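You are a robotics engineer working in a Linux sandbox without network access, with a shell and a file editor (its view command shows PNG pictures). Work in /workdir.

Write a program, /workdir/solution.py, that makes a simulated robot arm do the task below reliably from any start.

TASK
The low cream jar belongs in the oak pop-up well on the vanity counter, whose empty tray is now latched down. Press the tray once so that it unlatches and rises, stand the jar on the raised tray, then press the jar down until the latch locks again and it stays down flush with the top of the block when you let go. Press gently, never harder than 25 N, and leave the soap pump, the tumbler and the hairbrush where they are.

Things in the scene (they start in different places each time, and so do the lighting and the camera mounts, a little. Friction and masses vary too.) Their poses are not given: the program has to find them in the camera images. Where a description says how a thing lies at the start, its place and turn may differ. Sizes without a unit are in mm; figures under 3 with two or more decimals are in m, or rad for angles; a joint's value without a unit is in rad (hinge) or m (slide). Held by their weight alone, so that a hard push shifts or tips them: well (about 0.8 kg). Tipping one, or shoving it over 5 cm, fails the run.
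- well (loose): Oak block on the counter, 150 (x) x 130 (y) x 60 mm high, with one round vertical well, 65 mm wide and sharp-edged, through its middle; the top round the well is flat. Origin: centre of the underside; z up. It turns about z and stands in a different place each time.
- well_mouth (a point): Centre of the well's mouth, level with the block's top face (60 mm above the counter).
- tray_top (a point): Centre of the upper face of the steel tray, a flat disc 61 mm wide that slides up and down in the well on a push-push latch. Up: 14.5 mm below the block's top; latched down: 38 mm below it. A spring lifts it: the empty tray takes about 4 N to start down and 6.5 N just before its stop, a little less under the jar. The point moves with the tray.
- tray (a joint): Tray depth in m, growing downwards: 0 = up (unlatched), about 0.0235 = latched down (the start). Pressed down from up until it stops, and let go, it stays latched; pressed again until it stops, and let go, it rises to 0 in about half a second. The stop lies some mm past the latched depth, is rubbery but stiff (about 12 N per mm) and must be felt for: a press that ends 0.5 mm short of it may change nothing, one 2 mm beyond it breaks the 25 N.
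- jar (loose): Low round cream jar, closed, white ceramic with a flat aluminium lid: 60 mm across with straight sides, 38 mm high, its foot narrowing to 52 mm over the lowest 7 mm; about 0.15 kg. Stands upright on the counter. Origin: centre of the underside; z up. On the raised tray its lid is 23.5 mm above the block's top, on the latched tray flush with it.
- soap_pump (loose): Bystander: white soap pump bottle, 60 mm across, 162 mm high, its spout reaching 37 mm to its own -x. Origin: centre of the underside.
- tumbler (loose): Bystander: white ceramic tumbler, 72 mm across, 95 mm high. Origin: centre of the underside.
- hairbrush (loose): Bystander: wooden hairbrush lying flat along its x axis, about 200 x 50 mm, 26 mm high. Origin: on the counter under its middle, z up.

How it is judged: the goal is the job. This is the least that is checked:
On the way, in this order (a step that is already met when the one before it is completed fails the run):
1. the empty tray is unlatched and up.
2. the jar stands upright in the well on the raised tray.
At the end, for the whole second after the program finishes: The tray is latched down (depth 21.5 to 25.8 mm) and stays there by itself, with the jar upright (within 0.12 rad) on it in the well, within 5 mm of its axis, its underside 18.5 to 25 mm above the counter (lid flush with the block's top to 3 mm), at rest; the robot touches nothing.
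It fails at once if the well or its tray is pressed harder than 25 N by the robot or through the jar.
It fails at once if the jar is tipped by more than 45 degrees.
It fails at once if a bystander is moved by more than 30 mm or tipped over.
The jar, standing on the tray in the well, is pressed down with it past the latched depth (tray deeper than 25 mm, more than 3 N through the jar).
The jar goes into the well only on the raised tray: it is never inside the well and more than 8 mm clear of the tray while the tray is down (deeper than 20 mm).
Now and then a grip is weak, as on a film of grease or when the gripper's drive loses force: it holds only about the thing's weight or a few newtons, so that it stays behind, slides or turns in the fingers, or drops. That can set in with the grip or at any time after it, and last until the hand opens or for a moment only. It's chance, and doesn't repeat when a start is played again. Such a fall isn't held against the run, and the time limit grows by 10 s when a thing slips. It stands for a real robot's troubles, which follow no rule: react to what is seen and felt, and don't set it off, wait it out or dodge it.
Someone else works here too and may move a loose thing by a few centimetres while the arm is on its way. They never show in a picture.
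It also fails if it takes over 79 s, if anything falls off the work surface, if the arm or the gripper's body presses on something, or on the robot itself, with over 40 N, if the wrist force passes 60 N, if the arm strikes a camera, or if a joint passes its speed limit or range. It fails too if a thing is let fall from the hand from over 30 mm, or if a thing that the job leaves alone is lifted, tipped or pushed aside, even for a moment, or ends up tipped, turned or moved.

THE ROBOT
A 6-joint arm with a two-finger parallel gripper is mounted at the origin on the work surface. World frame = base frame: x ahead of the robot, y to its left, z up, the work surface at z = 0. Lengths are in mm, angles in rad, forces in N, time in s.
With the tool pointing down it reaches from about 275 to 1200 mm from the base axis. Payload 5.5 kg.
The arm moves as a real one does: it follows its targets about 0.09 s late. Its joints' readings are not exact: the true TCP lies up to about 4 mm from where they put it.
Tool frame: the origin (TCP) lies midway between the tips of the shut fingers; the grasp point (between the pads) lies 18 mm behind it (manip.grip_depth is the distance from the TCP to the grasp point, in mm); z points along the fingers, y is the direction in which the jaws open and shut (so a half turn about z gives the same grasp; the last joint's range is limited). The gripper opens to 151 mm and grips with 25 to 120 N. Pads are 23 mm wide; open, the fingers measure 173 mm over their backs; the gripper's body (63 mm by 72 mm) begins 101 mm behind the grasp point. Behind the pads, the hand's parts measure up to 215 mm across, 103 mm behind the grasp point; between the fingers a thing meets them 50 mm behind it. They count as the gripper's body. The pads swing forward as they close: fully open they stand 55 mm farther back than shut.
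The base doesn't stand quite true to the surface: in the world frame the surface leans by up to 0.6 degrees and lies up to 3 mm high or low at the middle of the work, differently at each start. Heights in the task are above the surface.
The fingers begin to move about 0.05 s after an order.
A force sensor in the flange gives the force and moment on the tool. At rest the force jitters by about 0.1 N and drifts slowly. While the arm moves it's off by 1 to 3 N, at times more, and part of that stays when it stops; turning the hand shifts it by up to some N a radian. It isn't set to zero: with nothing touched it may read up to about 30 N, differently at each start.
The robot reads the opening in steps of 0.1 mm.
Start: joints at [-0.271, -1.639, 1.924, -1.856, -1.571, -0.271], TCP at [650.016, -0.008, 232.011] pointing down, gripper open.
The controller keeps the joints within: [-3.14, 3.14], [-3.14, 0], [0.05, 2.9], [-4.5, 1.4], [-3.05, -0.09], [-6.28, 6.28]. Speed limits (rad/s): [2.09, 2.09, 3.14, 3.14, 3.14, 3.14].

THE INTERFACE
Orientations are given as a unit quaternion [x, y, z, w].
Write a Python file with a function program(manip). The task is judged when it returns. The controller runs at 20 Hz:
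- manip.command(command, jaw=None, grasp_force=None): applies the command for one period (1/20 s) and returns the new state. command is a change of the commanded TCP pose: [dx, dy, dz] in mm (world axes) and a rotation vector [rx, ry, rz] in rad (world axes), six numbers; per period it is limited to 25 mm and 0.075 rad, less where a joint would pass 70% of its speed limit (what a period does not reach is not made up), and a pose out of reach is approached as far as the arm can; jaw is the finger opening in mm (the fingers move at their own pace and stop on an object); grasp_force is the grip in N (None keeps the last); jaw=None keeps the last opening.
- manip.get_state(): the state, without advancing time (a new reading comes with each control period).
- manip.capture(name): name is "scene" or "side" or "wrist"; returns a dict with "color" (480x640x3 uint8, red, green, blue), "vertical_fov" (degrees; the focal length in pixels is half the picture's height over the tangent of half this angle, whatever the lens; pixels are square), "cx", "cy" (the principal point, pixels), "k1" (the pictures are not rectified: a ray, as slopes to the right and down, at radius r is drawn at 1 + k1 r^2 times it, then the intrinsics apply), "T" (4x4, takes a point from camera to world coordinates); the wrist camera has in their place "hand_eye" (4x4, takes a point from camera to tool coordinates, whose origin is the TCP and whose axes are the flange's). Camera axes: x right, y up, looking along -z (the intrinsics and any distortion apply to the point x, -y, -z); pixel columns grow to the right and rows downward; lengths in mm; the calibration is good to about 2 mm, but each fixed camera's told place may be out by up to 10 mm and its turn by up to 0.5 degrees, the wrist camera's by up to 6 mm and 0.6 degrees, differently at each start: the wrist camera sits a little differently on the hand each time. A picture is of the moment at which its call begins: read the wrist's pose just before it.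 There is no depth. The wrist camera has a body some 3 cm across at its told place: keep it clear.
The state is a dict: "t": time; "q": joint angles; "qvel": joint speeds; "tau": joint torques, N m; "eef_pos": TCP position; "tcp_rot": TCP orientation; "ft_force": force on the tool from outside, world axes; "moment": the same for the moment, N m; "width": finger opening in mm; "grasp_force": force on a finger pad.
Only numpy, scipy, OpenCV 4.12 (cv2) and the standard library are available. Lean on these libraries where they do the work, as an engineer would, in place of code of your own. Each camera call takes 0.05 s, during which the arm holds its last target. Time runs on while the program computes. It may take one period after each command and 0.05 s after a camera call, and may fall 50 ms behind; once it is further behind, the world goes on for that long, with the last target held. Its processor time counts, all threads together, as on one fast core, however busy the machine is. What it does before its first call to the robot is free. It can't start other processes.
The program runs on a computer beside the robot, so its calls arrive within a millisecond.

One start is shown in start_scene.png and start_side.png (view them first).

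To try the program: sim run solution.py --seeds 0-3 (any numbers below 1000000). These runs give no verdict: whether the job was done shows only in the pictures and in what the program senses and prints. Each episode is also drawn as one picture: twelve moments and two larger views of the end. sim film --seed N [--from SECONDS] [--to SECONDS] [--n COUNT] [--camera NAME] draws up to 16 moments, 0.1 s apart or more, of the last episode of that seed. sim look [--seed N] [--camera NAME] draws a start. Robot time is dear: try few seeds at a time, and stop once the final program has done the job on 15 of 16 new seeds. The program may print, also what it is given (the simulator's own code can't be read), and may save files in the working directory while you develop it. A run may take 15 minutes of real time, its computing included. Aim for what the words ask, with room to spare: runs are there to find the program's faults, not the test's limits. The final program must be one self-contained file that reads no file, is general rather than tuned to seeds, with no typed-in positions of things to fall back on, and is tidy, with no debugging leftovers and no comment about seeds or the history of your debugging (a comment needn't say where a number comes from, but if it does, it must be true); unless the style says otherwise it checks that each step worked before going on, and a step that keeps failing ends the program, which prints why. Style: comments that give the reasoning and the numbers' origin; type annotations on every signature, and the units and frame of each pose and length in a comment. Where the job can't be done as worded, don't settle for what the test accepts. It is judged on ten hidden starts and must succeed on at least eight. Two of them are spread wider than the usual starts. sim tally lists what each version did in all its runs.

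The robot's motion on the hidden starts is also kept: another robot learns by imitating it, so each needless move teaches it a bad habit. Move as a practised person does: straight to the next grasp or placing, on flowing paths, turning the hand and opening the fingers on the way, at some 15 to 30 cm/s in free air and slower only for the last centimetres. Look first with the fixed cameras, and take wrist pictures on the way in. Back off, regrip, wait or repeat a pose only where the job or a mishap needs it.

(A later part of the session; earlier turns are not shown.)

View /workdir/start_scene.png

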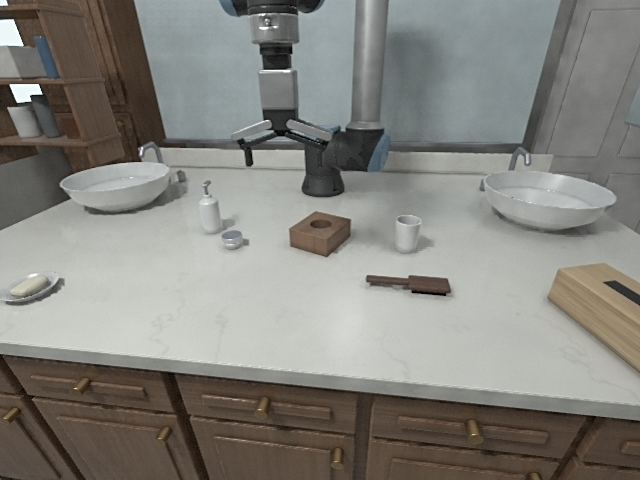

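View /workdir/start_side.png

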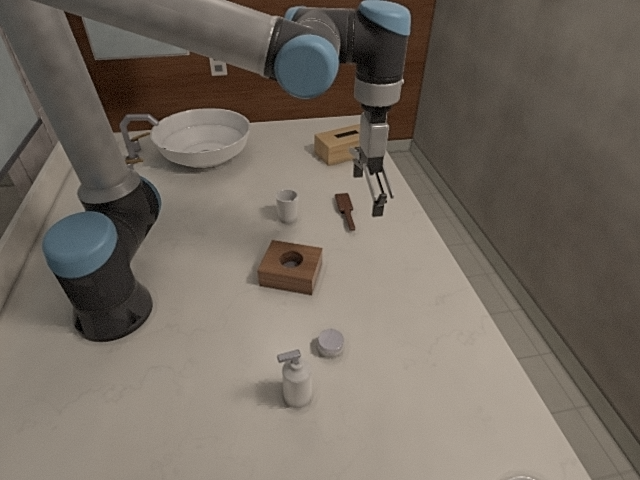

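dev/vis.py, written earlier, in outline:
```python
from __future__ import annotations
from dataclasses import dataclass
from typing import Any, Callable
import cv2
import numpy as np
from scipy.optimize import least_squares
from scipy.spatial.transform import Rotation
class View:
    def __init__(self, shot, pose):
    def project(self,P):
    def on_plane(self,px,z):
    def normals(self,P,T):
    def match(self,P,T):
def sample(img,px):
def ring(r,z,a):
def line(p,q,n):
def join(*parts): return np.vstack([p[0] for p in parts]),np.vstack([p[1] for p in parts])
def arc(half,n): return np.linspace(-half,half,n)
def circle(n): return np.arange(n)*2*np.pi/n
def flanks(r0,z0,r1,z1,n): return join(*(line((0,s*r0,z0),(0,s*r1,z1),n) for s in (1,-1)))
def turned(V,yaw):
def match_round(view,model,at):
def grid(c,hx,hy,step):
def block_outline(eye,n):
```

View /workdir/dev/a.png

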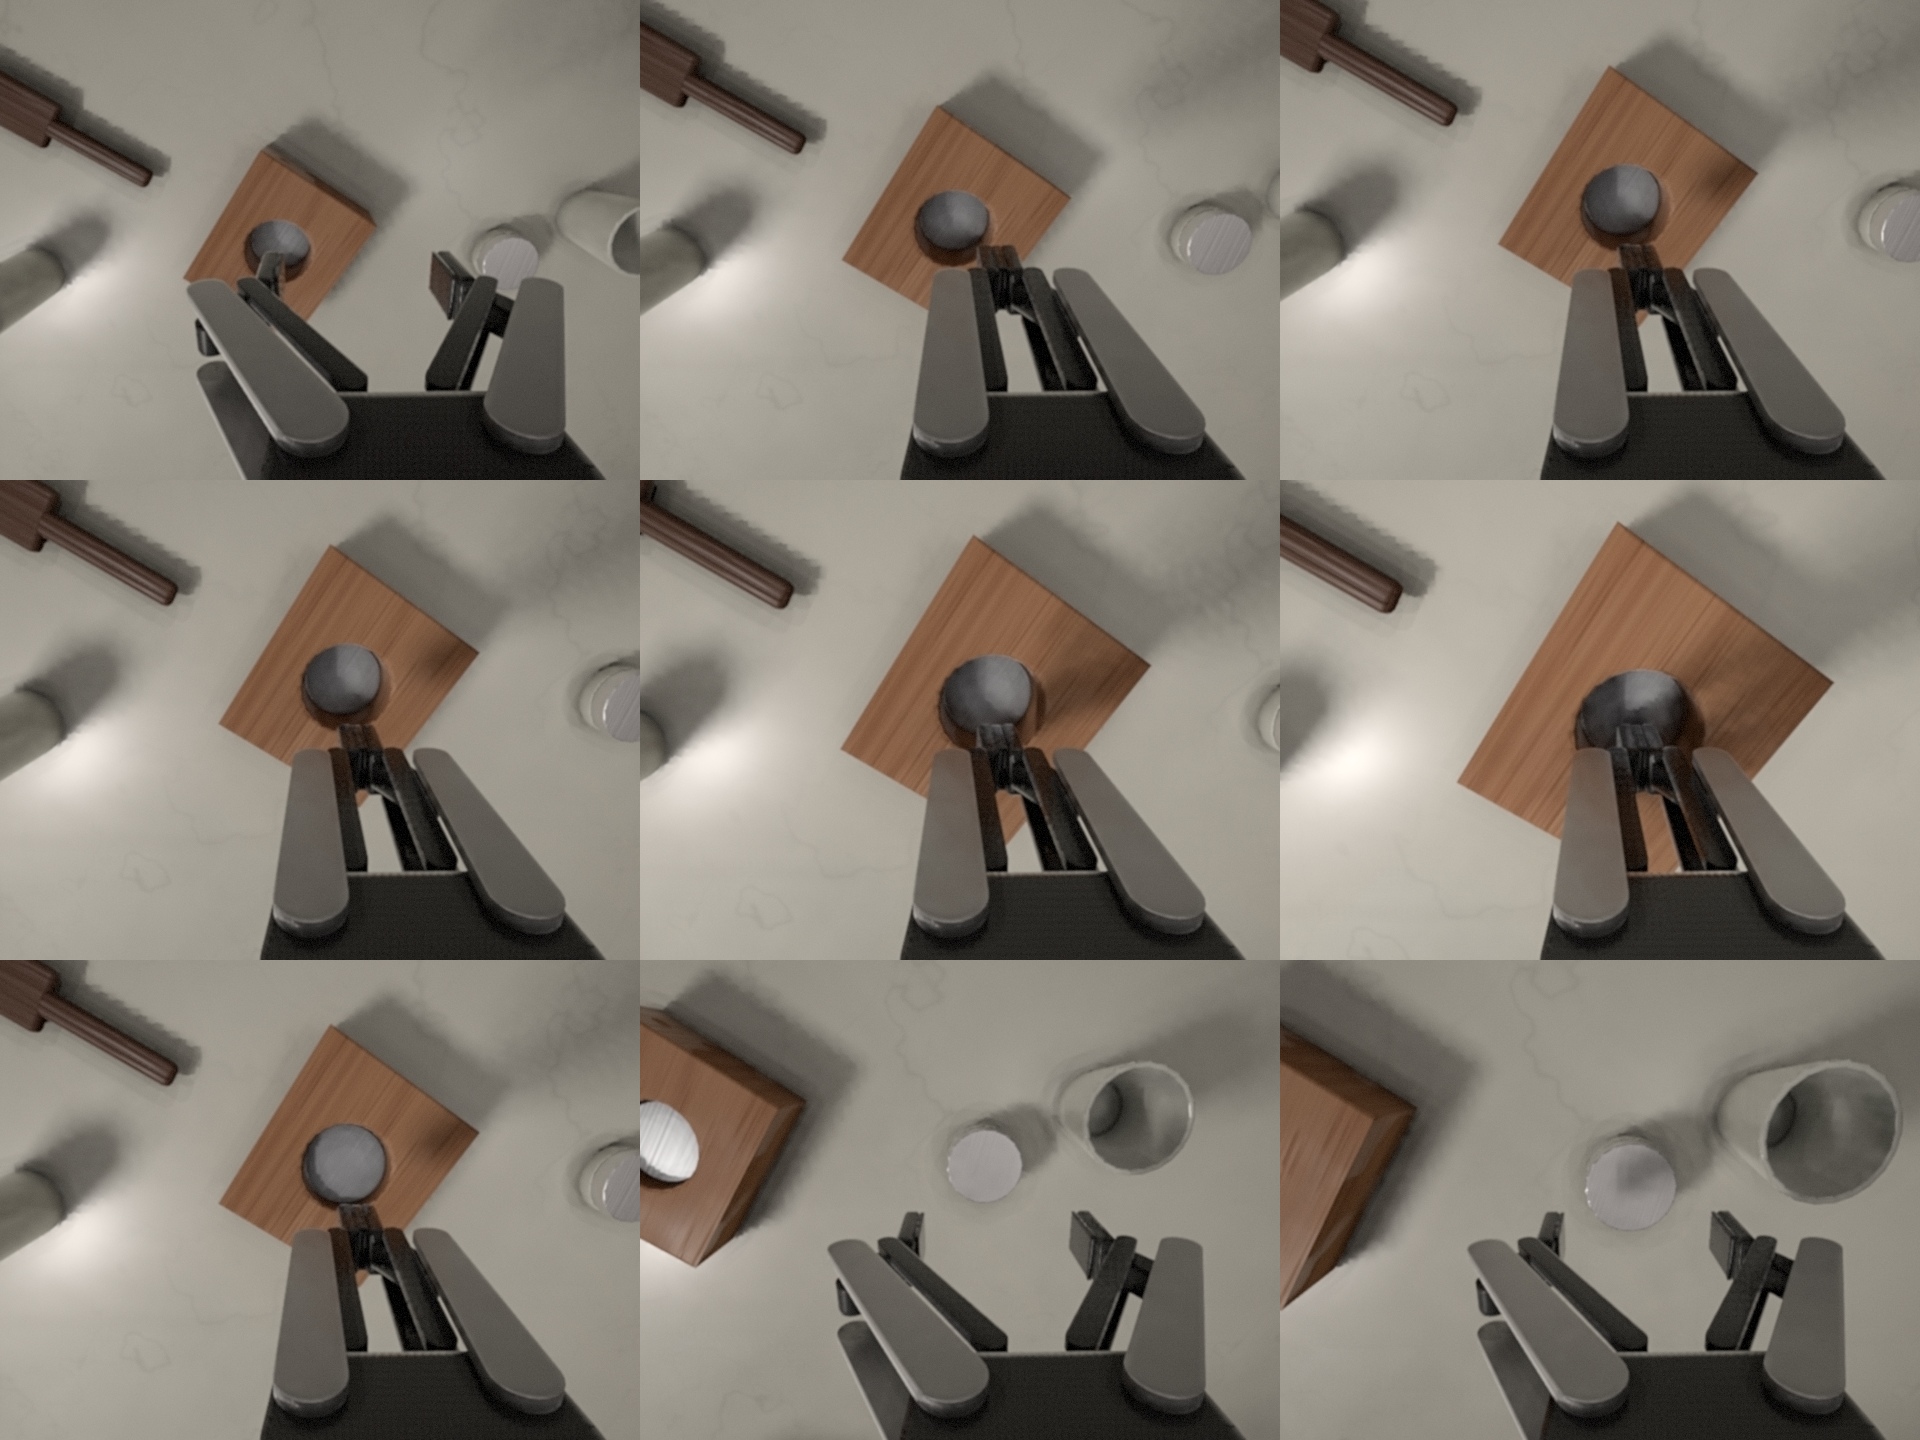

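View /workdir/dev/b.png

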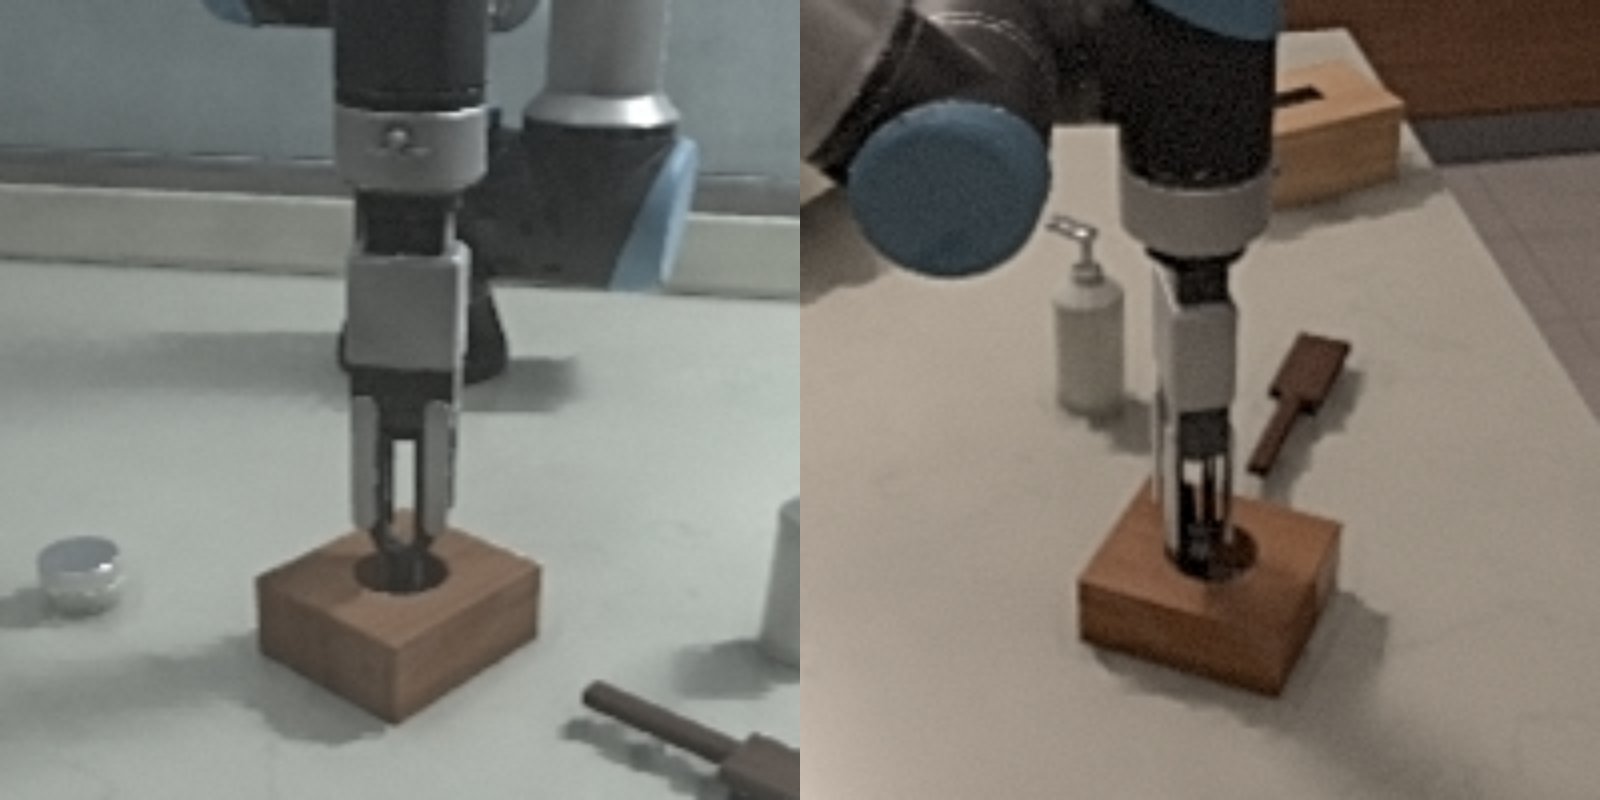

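```bash
cd /workdir; cat > dev/t2.py <<'E'
import sys,pickle,time; sys.path.insert(0,'dev')
from vis import *
log,pics=pickle.load(open('/workdir/data/ex0.pkl','rb'))
def tile(shot,w,back):
    v=View(shot,shot['hand_eye']); out=[]
    for s in (-1,1):
        c=v.project(np.array([0,s*(w/2+5),-back-8.]))
        x0,y0=int(c[0])-45,int(c[1])-40
        im=cv2.resize((255*(v.rgb[y0:y0+80,x0:x0+90,::-1]/255.)**.6).astype(np.uint8),None,fx=5,fy=5,interpolation=cv2.INTER_CUBIC)
        for y in (w/2,w/2+11):
          for x in(-11.5,11.5):
            for z in (0,-18,-36):
                p=(v.project(np.array([x,s*y,z-back]))-[x0,y0]+.5)*5
                cv2.circle(im,tuple(p.astype(int)),3,(0,0,255) if x>0 else (0,255,0),-1)
        out.append(im)
    return np.hstack(out)
T=[tile(pickle.load(open(f'data/s{i}.pkl','rb'))['wrist'],150.9,55) for i in (0,3,6,9,11,13)]
T+=[tile(pics[3]['wrist'],0,0),tile(pics[7]['wrist'],80,10)]
cv2.imwrite('dev/a.png',np.vstack([np.hstack(T[r*2:r*2+2]) for r in range(4)]))
E
python3 dev/t2.py
```

View /workdir/dev/a.png

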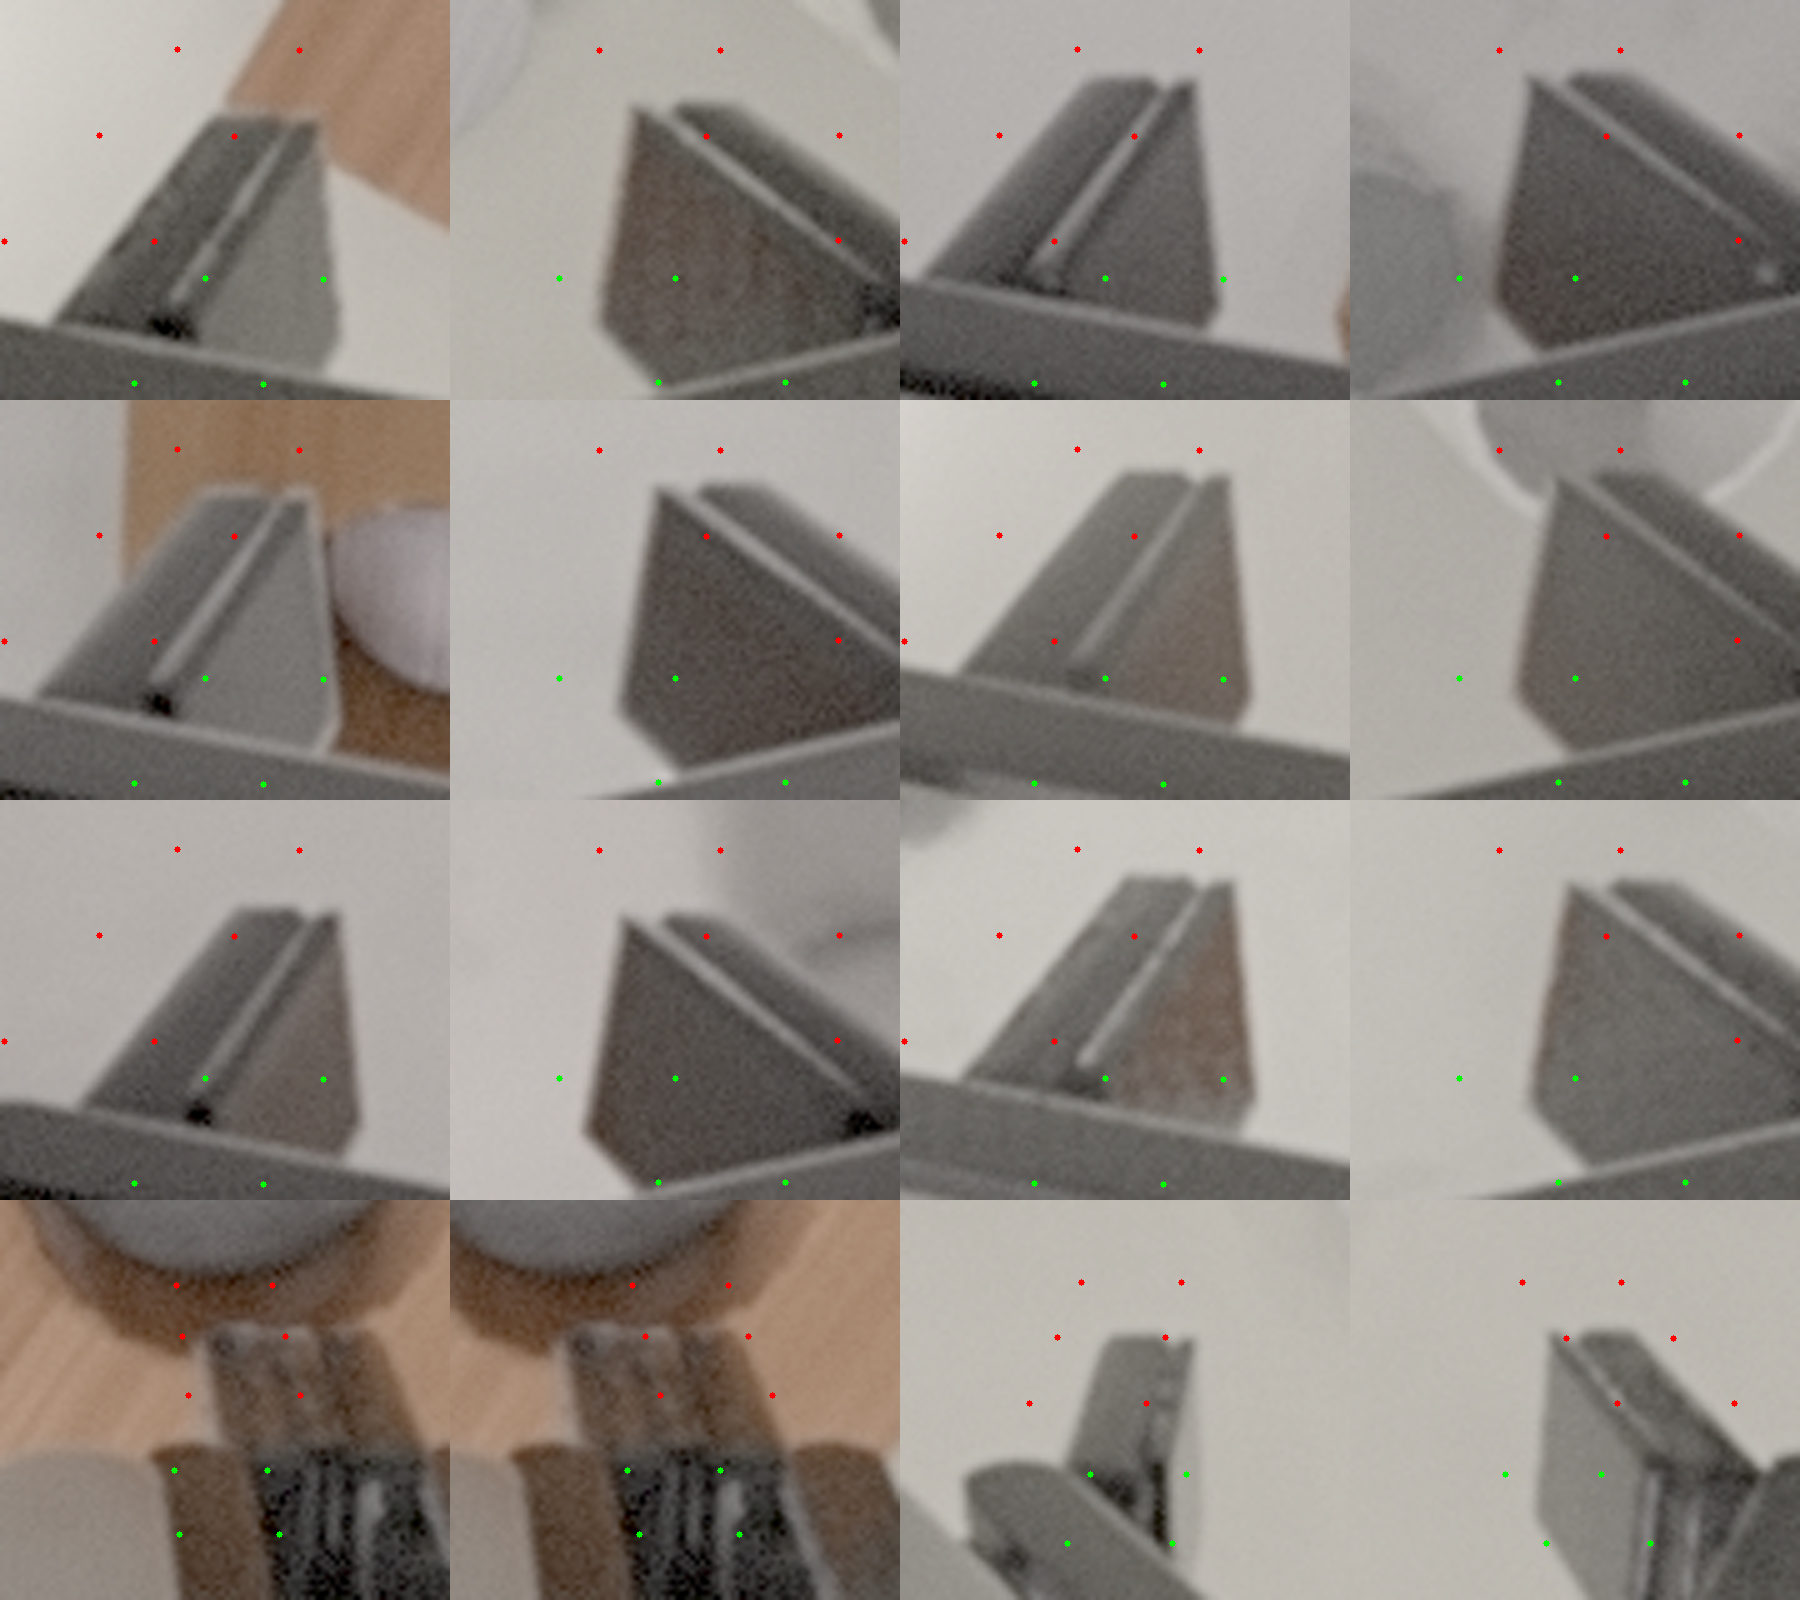

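```bash
cd /workdir; cat >> dev/vis.py <<'E'

def fit(view, outline, start, spread, reaches=(5,2.5)):
    x=np.array(start,float)
    lin=view.lin
    for reach in reaches:
        px,n=view.normals(*outline(x))
        t=np.arange(-reach-1,reach+1.01,.5)
        line_=px[:,None]+t[:,None]*n[:,None]
        prof=sample(lin,line_)
        slope=np.linalg.norm(prof[:,2:]-prof[:,:-2],axis=-1); t=t[1:-1]
        mid=slope[:,1:-1]; peak=(mid>=slope[:,:-2])&(mid>slope[:,2:])
        w=mid*peak*np.exp(-.5*(t[1:-1]/reach)**2)
        k=w.argmax(1)+1; i=np.arange(len(k))
        a,b,c=slope[i,k-1],slope[i,k],slope[i,k+1]
        off=t[k]+.25*(a-c)/np.minimum(a-2*b+c,-1e-6)
        seen=sample(view.open,line_).min(1)>0
        ok=seen&(w.max(1)>1.5)
        edge=px+off[:,None]*n
        wt=np.minimum(b/8,1)*ok
        miss=lambda p:((view.project(outline(p)[0])-edge)*n).sum(1)
        r=least_squares(lambda p:np.append(miss(p)*wt,.3*(p-start)/spread),x,loss='cauchy',f_scale=reach/6,x_scale=spread,ftol=1e-3,max_nfev=10)
        x=r.x
    good=ok&(np.abs(miss(x))<.8)
    return x,good.sum()/max(seen.sum(),1),seen.mean(),(edge,good)
def pads(w,back):
    return join(*(p for s in(1,-1) for p in (line((-10,s*w/2,-back),(10,s*w/2,-back),12),line((11.5,s*(w/2+5),-back),(11.5,s*(w/2+10),-back),6),line((-11.5,s*w/2,-back-1),(-11.5,s*w/2,-back-7),3))))
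def mkview(shot,pose):
    v=View(shot,pose); f=cv2.GaussianBlur(v.rgb.astype(np.float32),(0,0),.8)
    v.lin=cv2.transform(f,np.array([[1/3,1/3,1/3],[1.5,0,-1.5]],np.float32)); return v
def calib(shot,w,back=55):
    v=mkview(shot,shot['hand_eye']); P,T=pads(w,back)
    G=np.vstack([grid(UP*z,9,9,.75) for z in np.arange(-7.5,8,1.5)])
    s,_=v.match(P+G[:,None],T); 
    return fit(v,lambda p:(P+p,T),G[s.argmax()],np.full(3,5.),(3,2)),s.max()
def tool(s):
    M=np.eye(4);M[:3,:3]=Rotation.from_quat(s['tcp_rot']).as_matrix();M[:3,3]=s['eef_pos'];return M
E
cat > dev/t3.py <<'E'
import sys,pickle,time; sys.path.insert(0,'dev')
from vis import *
np.set_printoptions(precision=2,suppress=True,linewidth=200)
for i in range(16):
    d=pickle.load(open(f'data/s{i}.pkl','rb')); t=time.process_time(); r,sc=calib(d['wrist'],d['s']['width'])
    print(i,r[0],'%.2f %.2f %.3f'%(r[1],sc,time.process_time()-t))
    if i==0: off=r[0]
log,pics=pickle.load(open('/workdir/data/ex0.pkl','rb'))
for k,b in ((0,10),(7,10),(8,10),(7,8),(7,12)): print(k,b,calib(pics[k]['wrist'],pics[k]['s']['width'],b)[0][:2])
d=pickle.load(open(f'data/s0.pkl','rb'))
for p in [d]+pics:
    H=p['wrist']['hand_eye'].copy(); H[:3,3]-=off
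    t=time.process_time();v=mkview(p['wrist'],tool(p['s'])@H); t1=time.process_time()
    s,x=search_block(v,np.array([572,72,0.]),15,3)
    R=Rotation.from_rotvec(UP*x[3]).as_matrix(); P,T=block_outline((v.eye-x[:3])@R,16)
    t2=time.process_time()
    r=fit(v,lambda q:(turned(P,np.array(q[3]))+q[:3],turned(T,np.array(q[3]))),x,np.array([10,10,5,.1]))
    t3=time.process_time()
    P,T=ring(30,38,circle(60)); G=grid(np.array([555,-170,0.]),40,40,1.5); s,_=v.match(P+G[:,None],T)
    rj=fit(v,lambda q:(P+q,T),G[s.argmax()],np.array([10,10,5.]))
    print(p.get('tag'),p['s']['eef_pos'],r[0],'%.2f'%r[1],'|',rj[0],'%.2f %.2f'%(s.max(),rj[1]),'t %.3f %.3f'%(t1-t,t3-t2))
E
OMP_NUM_THREADS=1 python3 dev/t3.py
```

```text
0 [-3.82  2.23 -3.46] 0.74 0.79 0.080
1 [-2.94 -3.55 -3.22] 0.76 0.88 0.057
2 [-5.12  2.1  -1.5 ] 0.79 0.89 0.056
3 [-0.53  0.86 -4.4 ] 0.86 0.89 0.053
4 [0.21 0.77 3.16] 0.74 0.80 0.055
5 [3.56 2.51 0.48] 0.76 0.80 0.053
6 [-1.09  2.88 -5.11] 0.90 0.89 0.057
7 [-1.28 -0.16 -2.37] 0.88 0.92 0.057
8 [-2.1  -0.84 -2.98] 0.79 0.82 0.058
9 [-0.68  3.47 -3.24] 0.88 0.88 0.057
10 [-4.25 -3.15  0.85] 0.76 0.93 0.056
11 [-5.7   3.16 -0.11] 0.79 0.88 0.056
12 [ 0.56  0.65 -4.59] 0.90 0.88 0.055
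13 [-0.77  4.2  -4.29] 0.86 0.90 0.058
14 [-4.19  2.36 -1.77] 0.83 0.88 0.055
15 [-0.91 -4.37 -4.48] 0.90 0.87 0.058
0 10 (array([-4.23,  2.29, -4.54]), np.float64(0.7142857142857143))
7 10 (array([-4.06,  2.07, -5.65]), np.float64(0.7142857142857143))
8 10 (array([-4.1 ,  2.06, -5.54]), np.float64(0.7619047619047619))
7 8 (array([-4.07,  2.07, -7.61]), np.float64(0.7142857142857143))
7 12 (array([-4.08,  2.07, -3.63]), np.float64(0.7142857142857143))
None [650.01  -0.01 232.01] [585.9   75.22  -2.     2.56] 0.89 | [ 563.63 -167.88   -4.95] 0.75 0.90 t 0.013 0.006
m [635.99  12.99 213.59] [585.85  74.99  -2.3    2.56] 0.73 | [ 562.56 -169.49   -8.2 ] 0.50 0.67 t 0.009 0.006
m [597.6   48.39 163.45] [586.04  74.31  -2.     2.56] 0.74 | [ 562.92 -170.27   -7.72] 0.70 0.90 t 0.009 0.006
m [572.57  71.38 130.84] [586.52  73.64  -1.3    2.56] 0.72 | [ 572.76 -152.83  -11.53] 0.43 0.59 t 0.010 0.006
above [571.99  72.01 129.99] [586.54  73.6   -1.26   2.56] 0.66 | [ 573.55 -150.55   -8.27] 0.41 0.51 t 0.009 0.007
low [571.92  72.01  79.91] [586.53  73.14  -0.86   2.56] 0.59 | [ 578.04 -141.82   -0.95] 0.26 0.78 t 0.009 0.006
in [571.81  72.02  33.42] [587.05  73.09  -0.82   2.57] 0.45 | [ 522.5 -130.5    0. ] 0.00 0.00 t 0.009 0.007
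up [572.08  71.99 130.1 ] [586.85  73.7   -1.56   2.56] 0.75 | [ 571.27 -156.75  -18.19] 0.41 0.53 t 0.009 0.006
jar [ 554.99 -170.05  129.99] [586.82  75.38  -3.81   2.55] 0.65 | [ 562.45 -169.85  -15.82] 0.70 0.88 t 0.009 0.009
jarlow [ 554.95 -169.97   69.93] [586.64  75.32  -3.07   2.55] 0.80 | [ 562.3  -170.15  -13.65] 0.62 0.80 t 0.009 0.007
```

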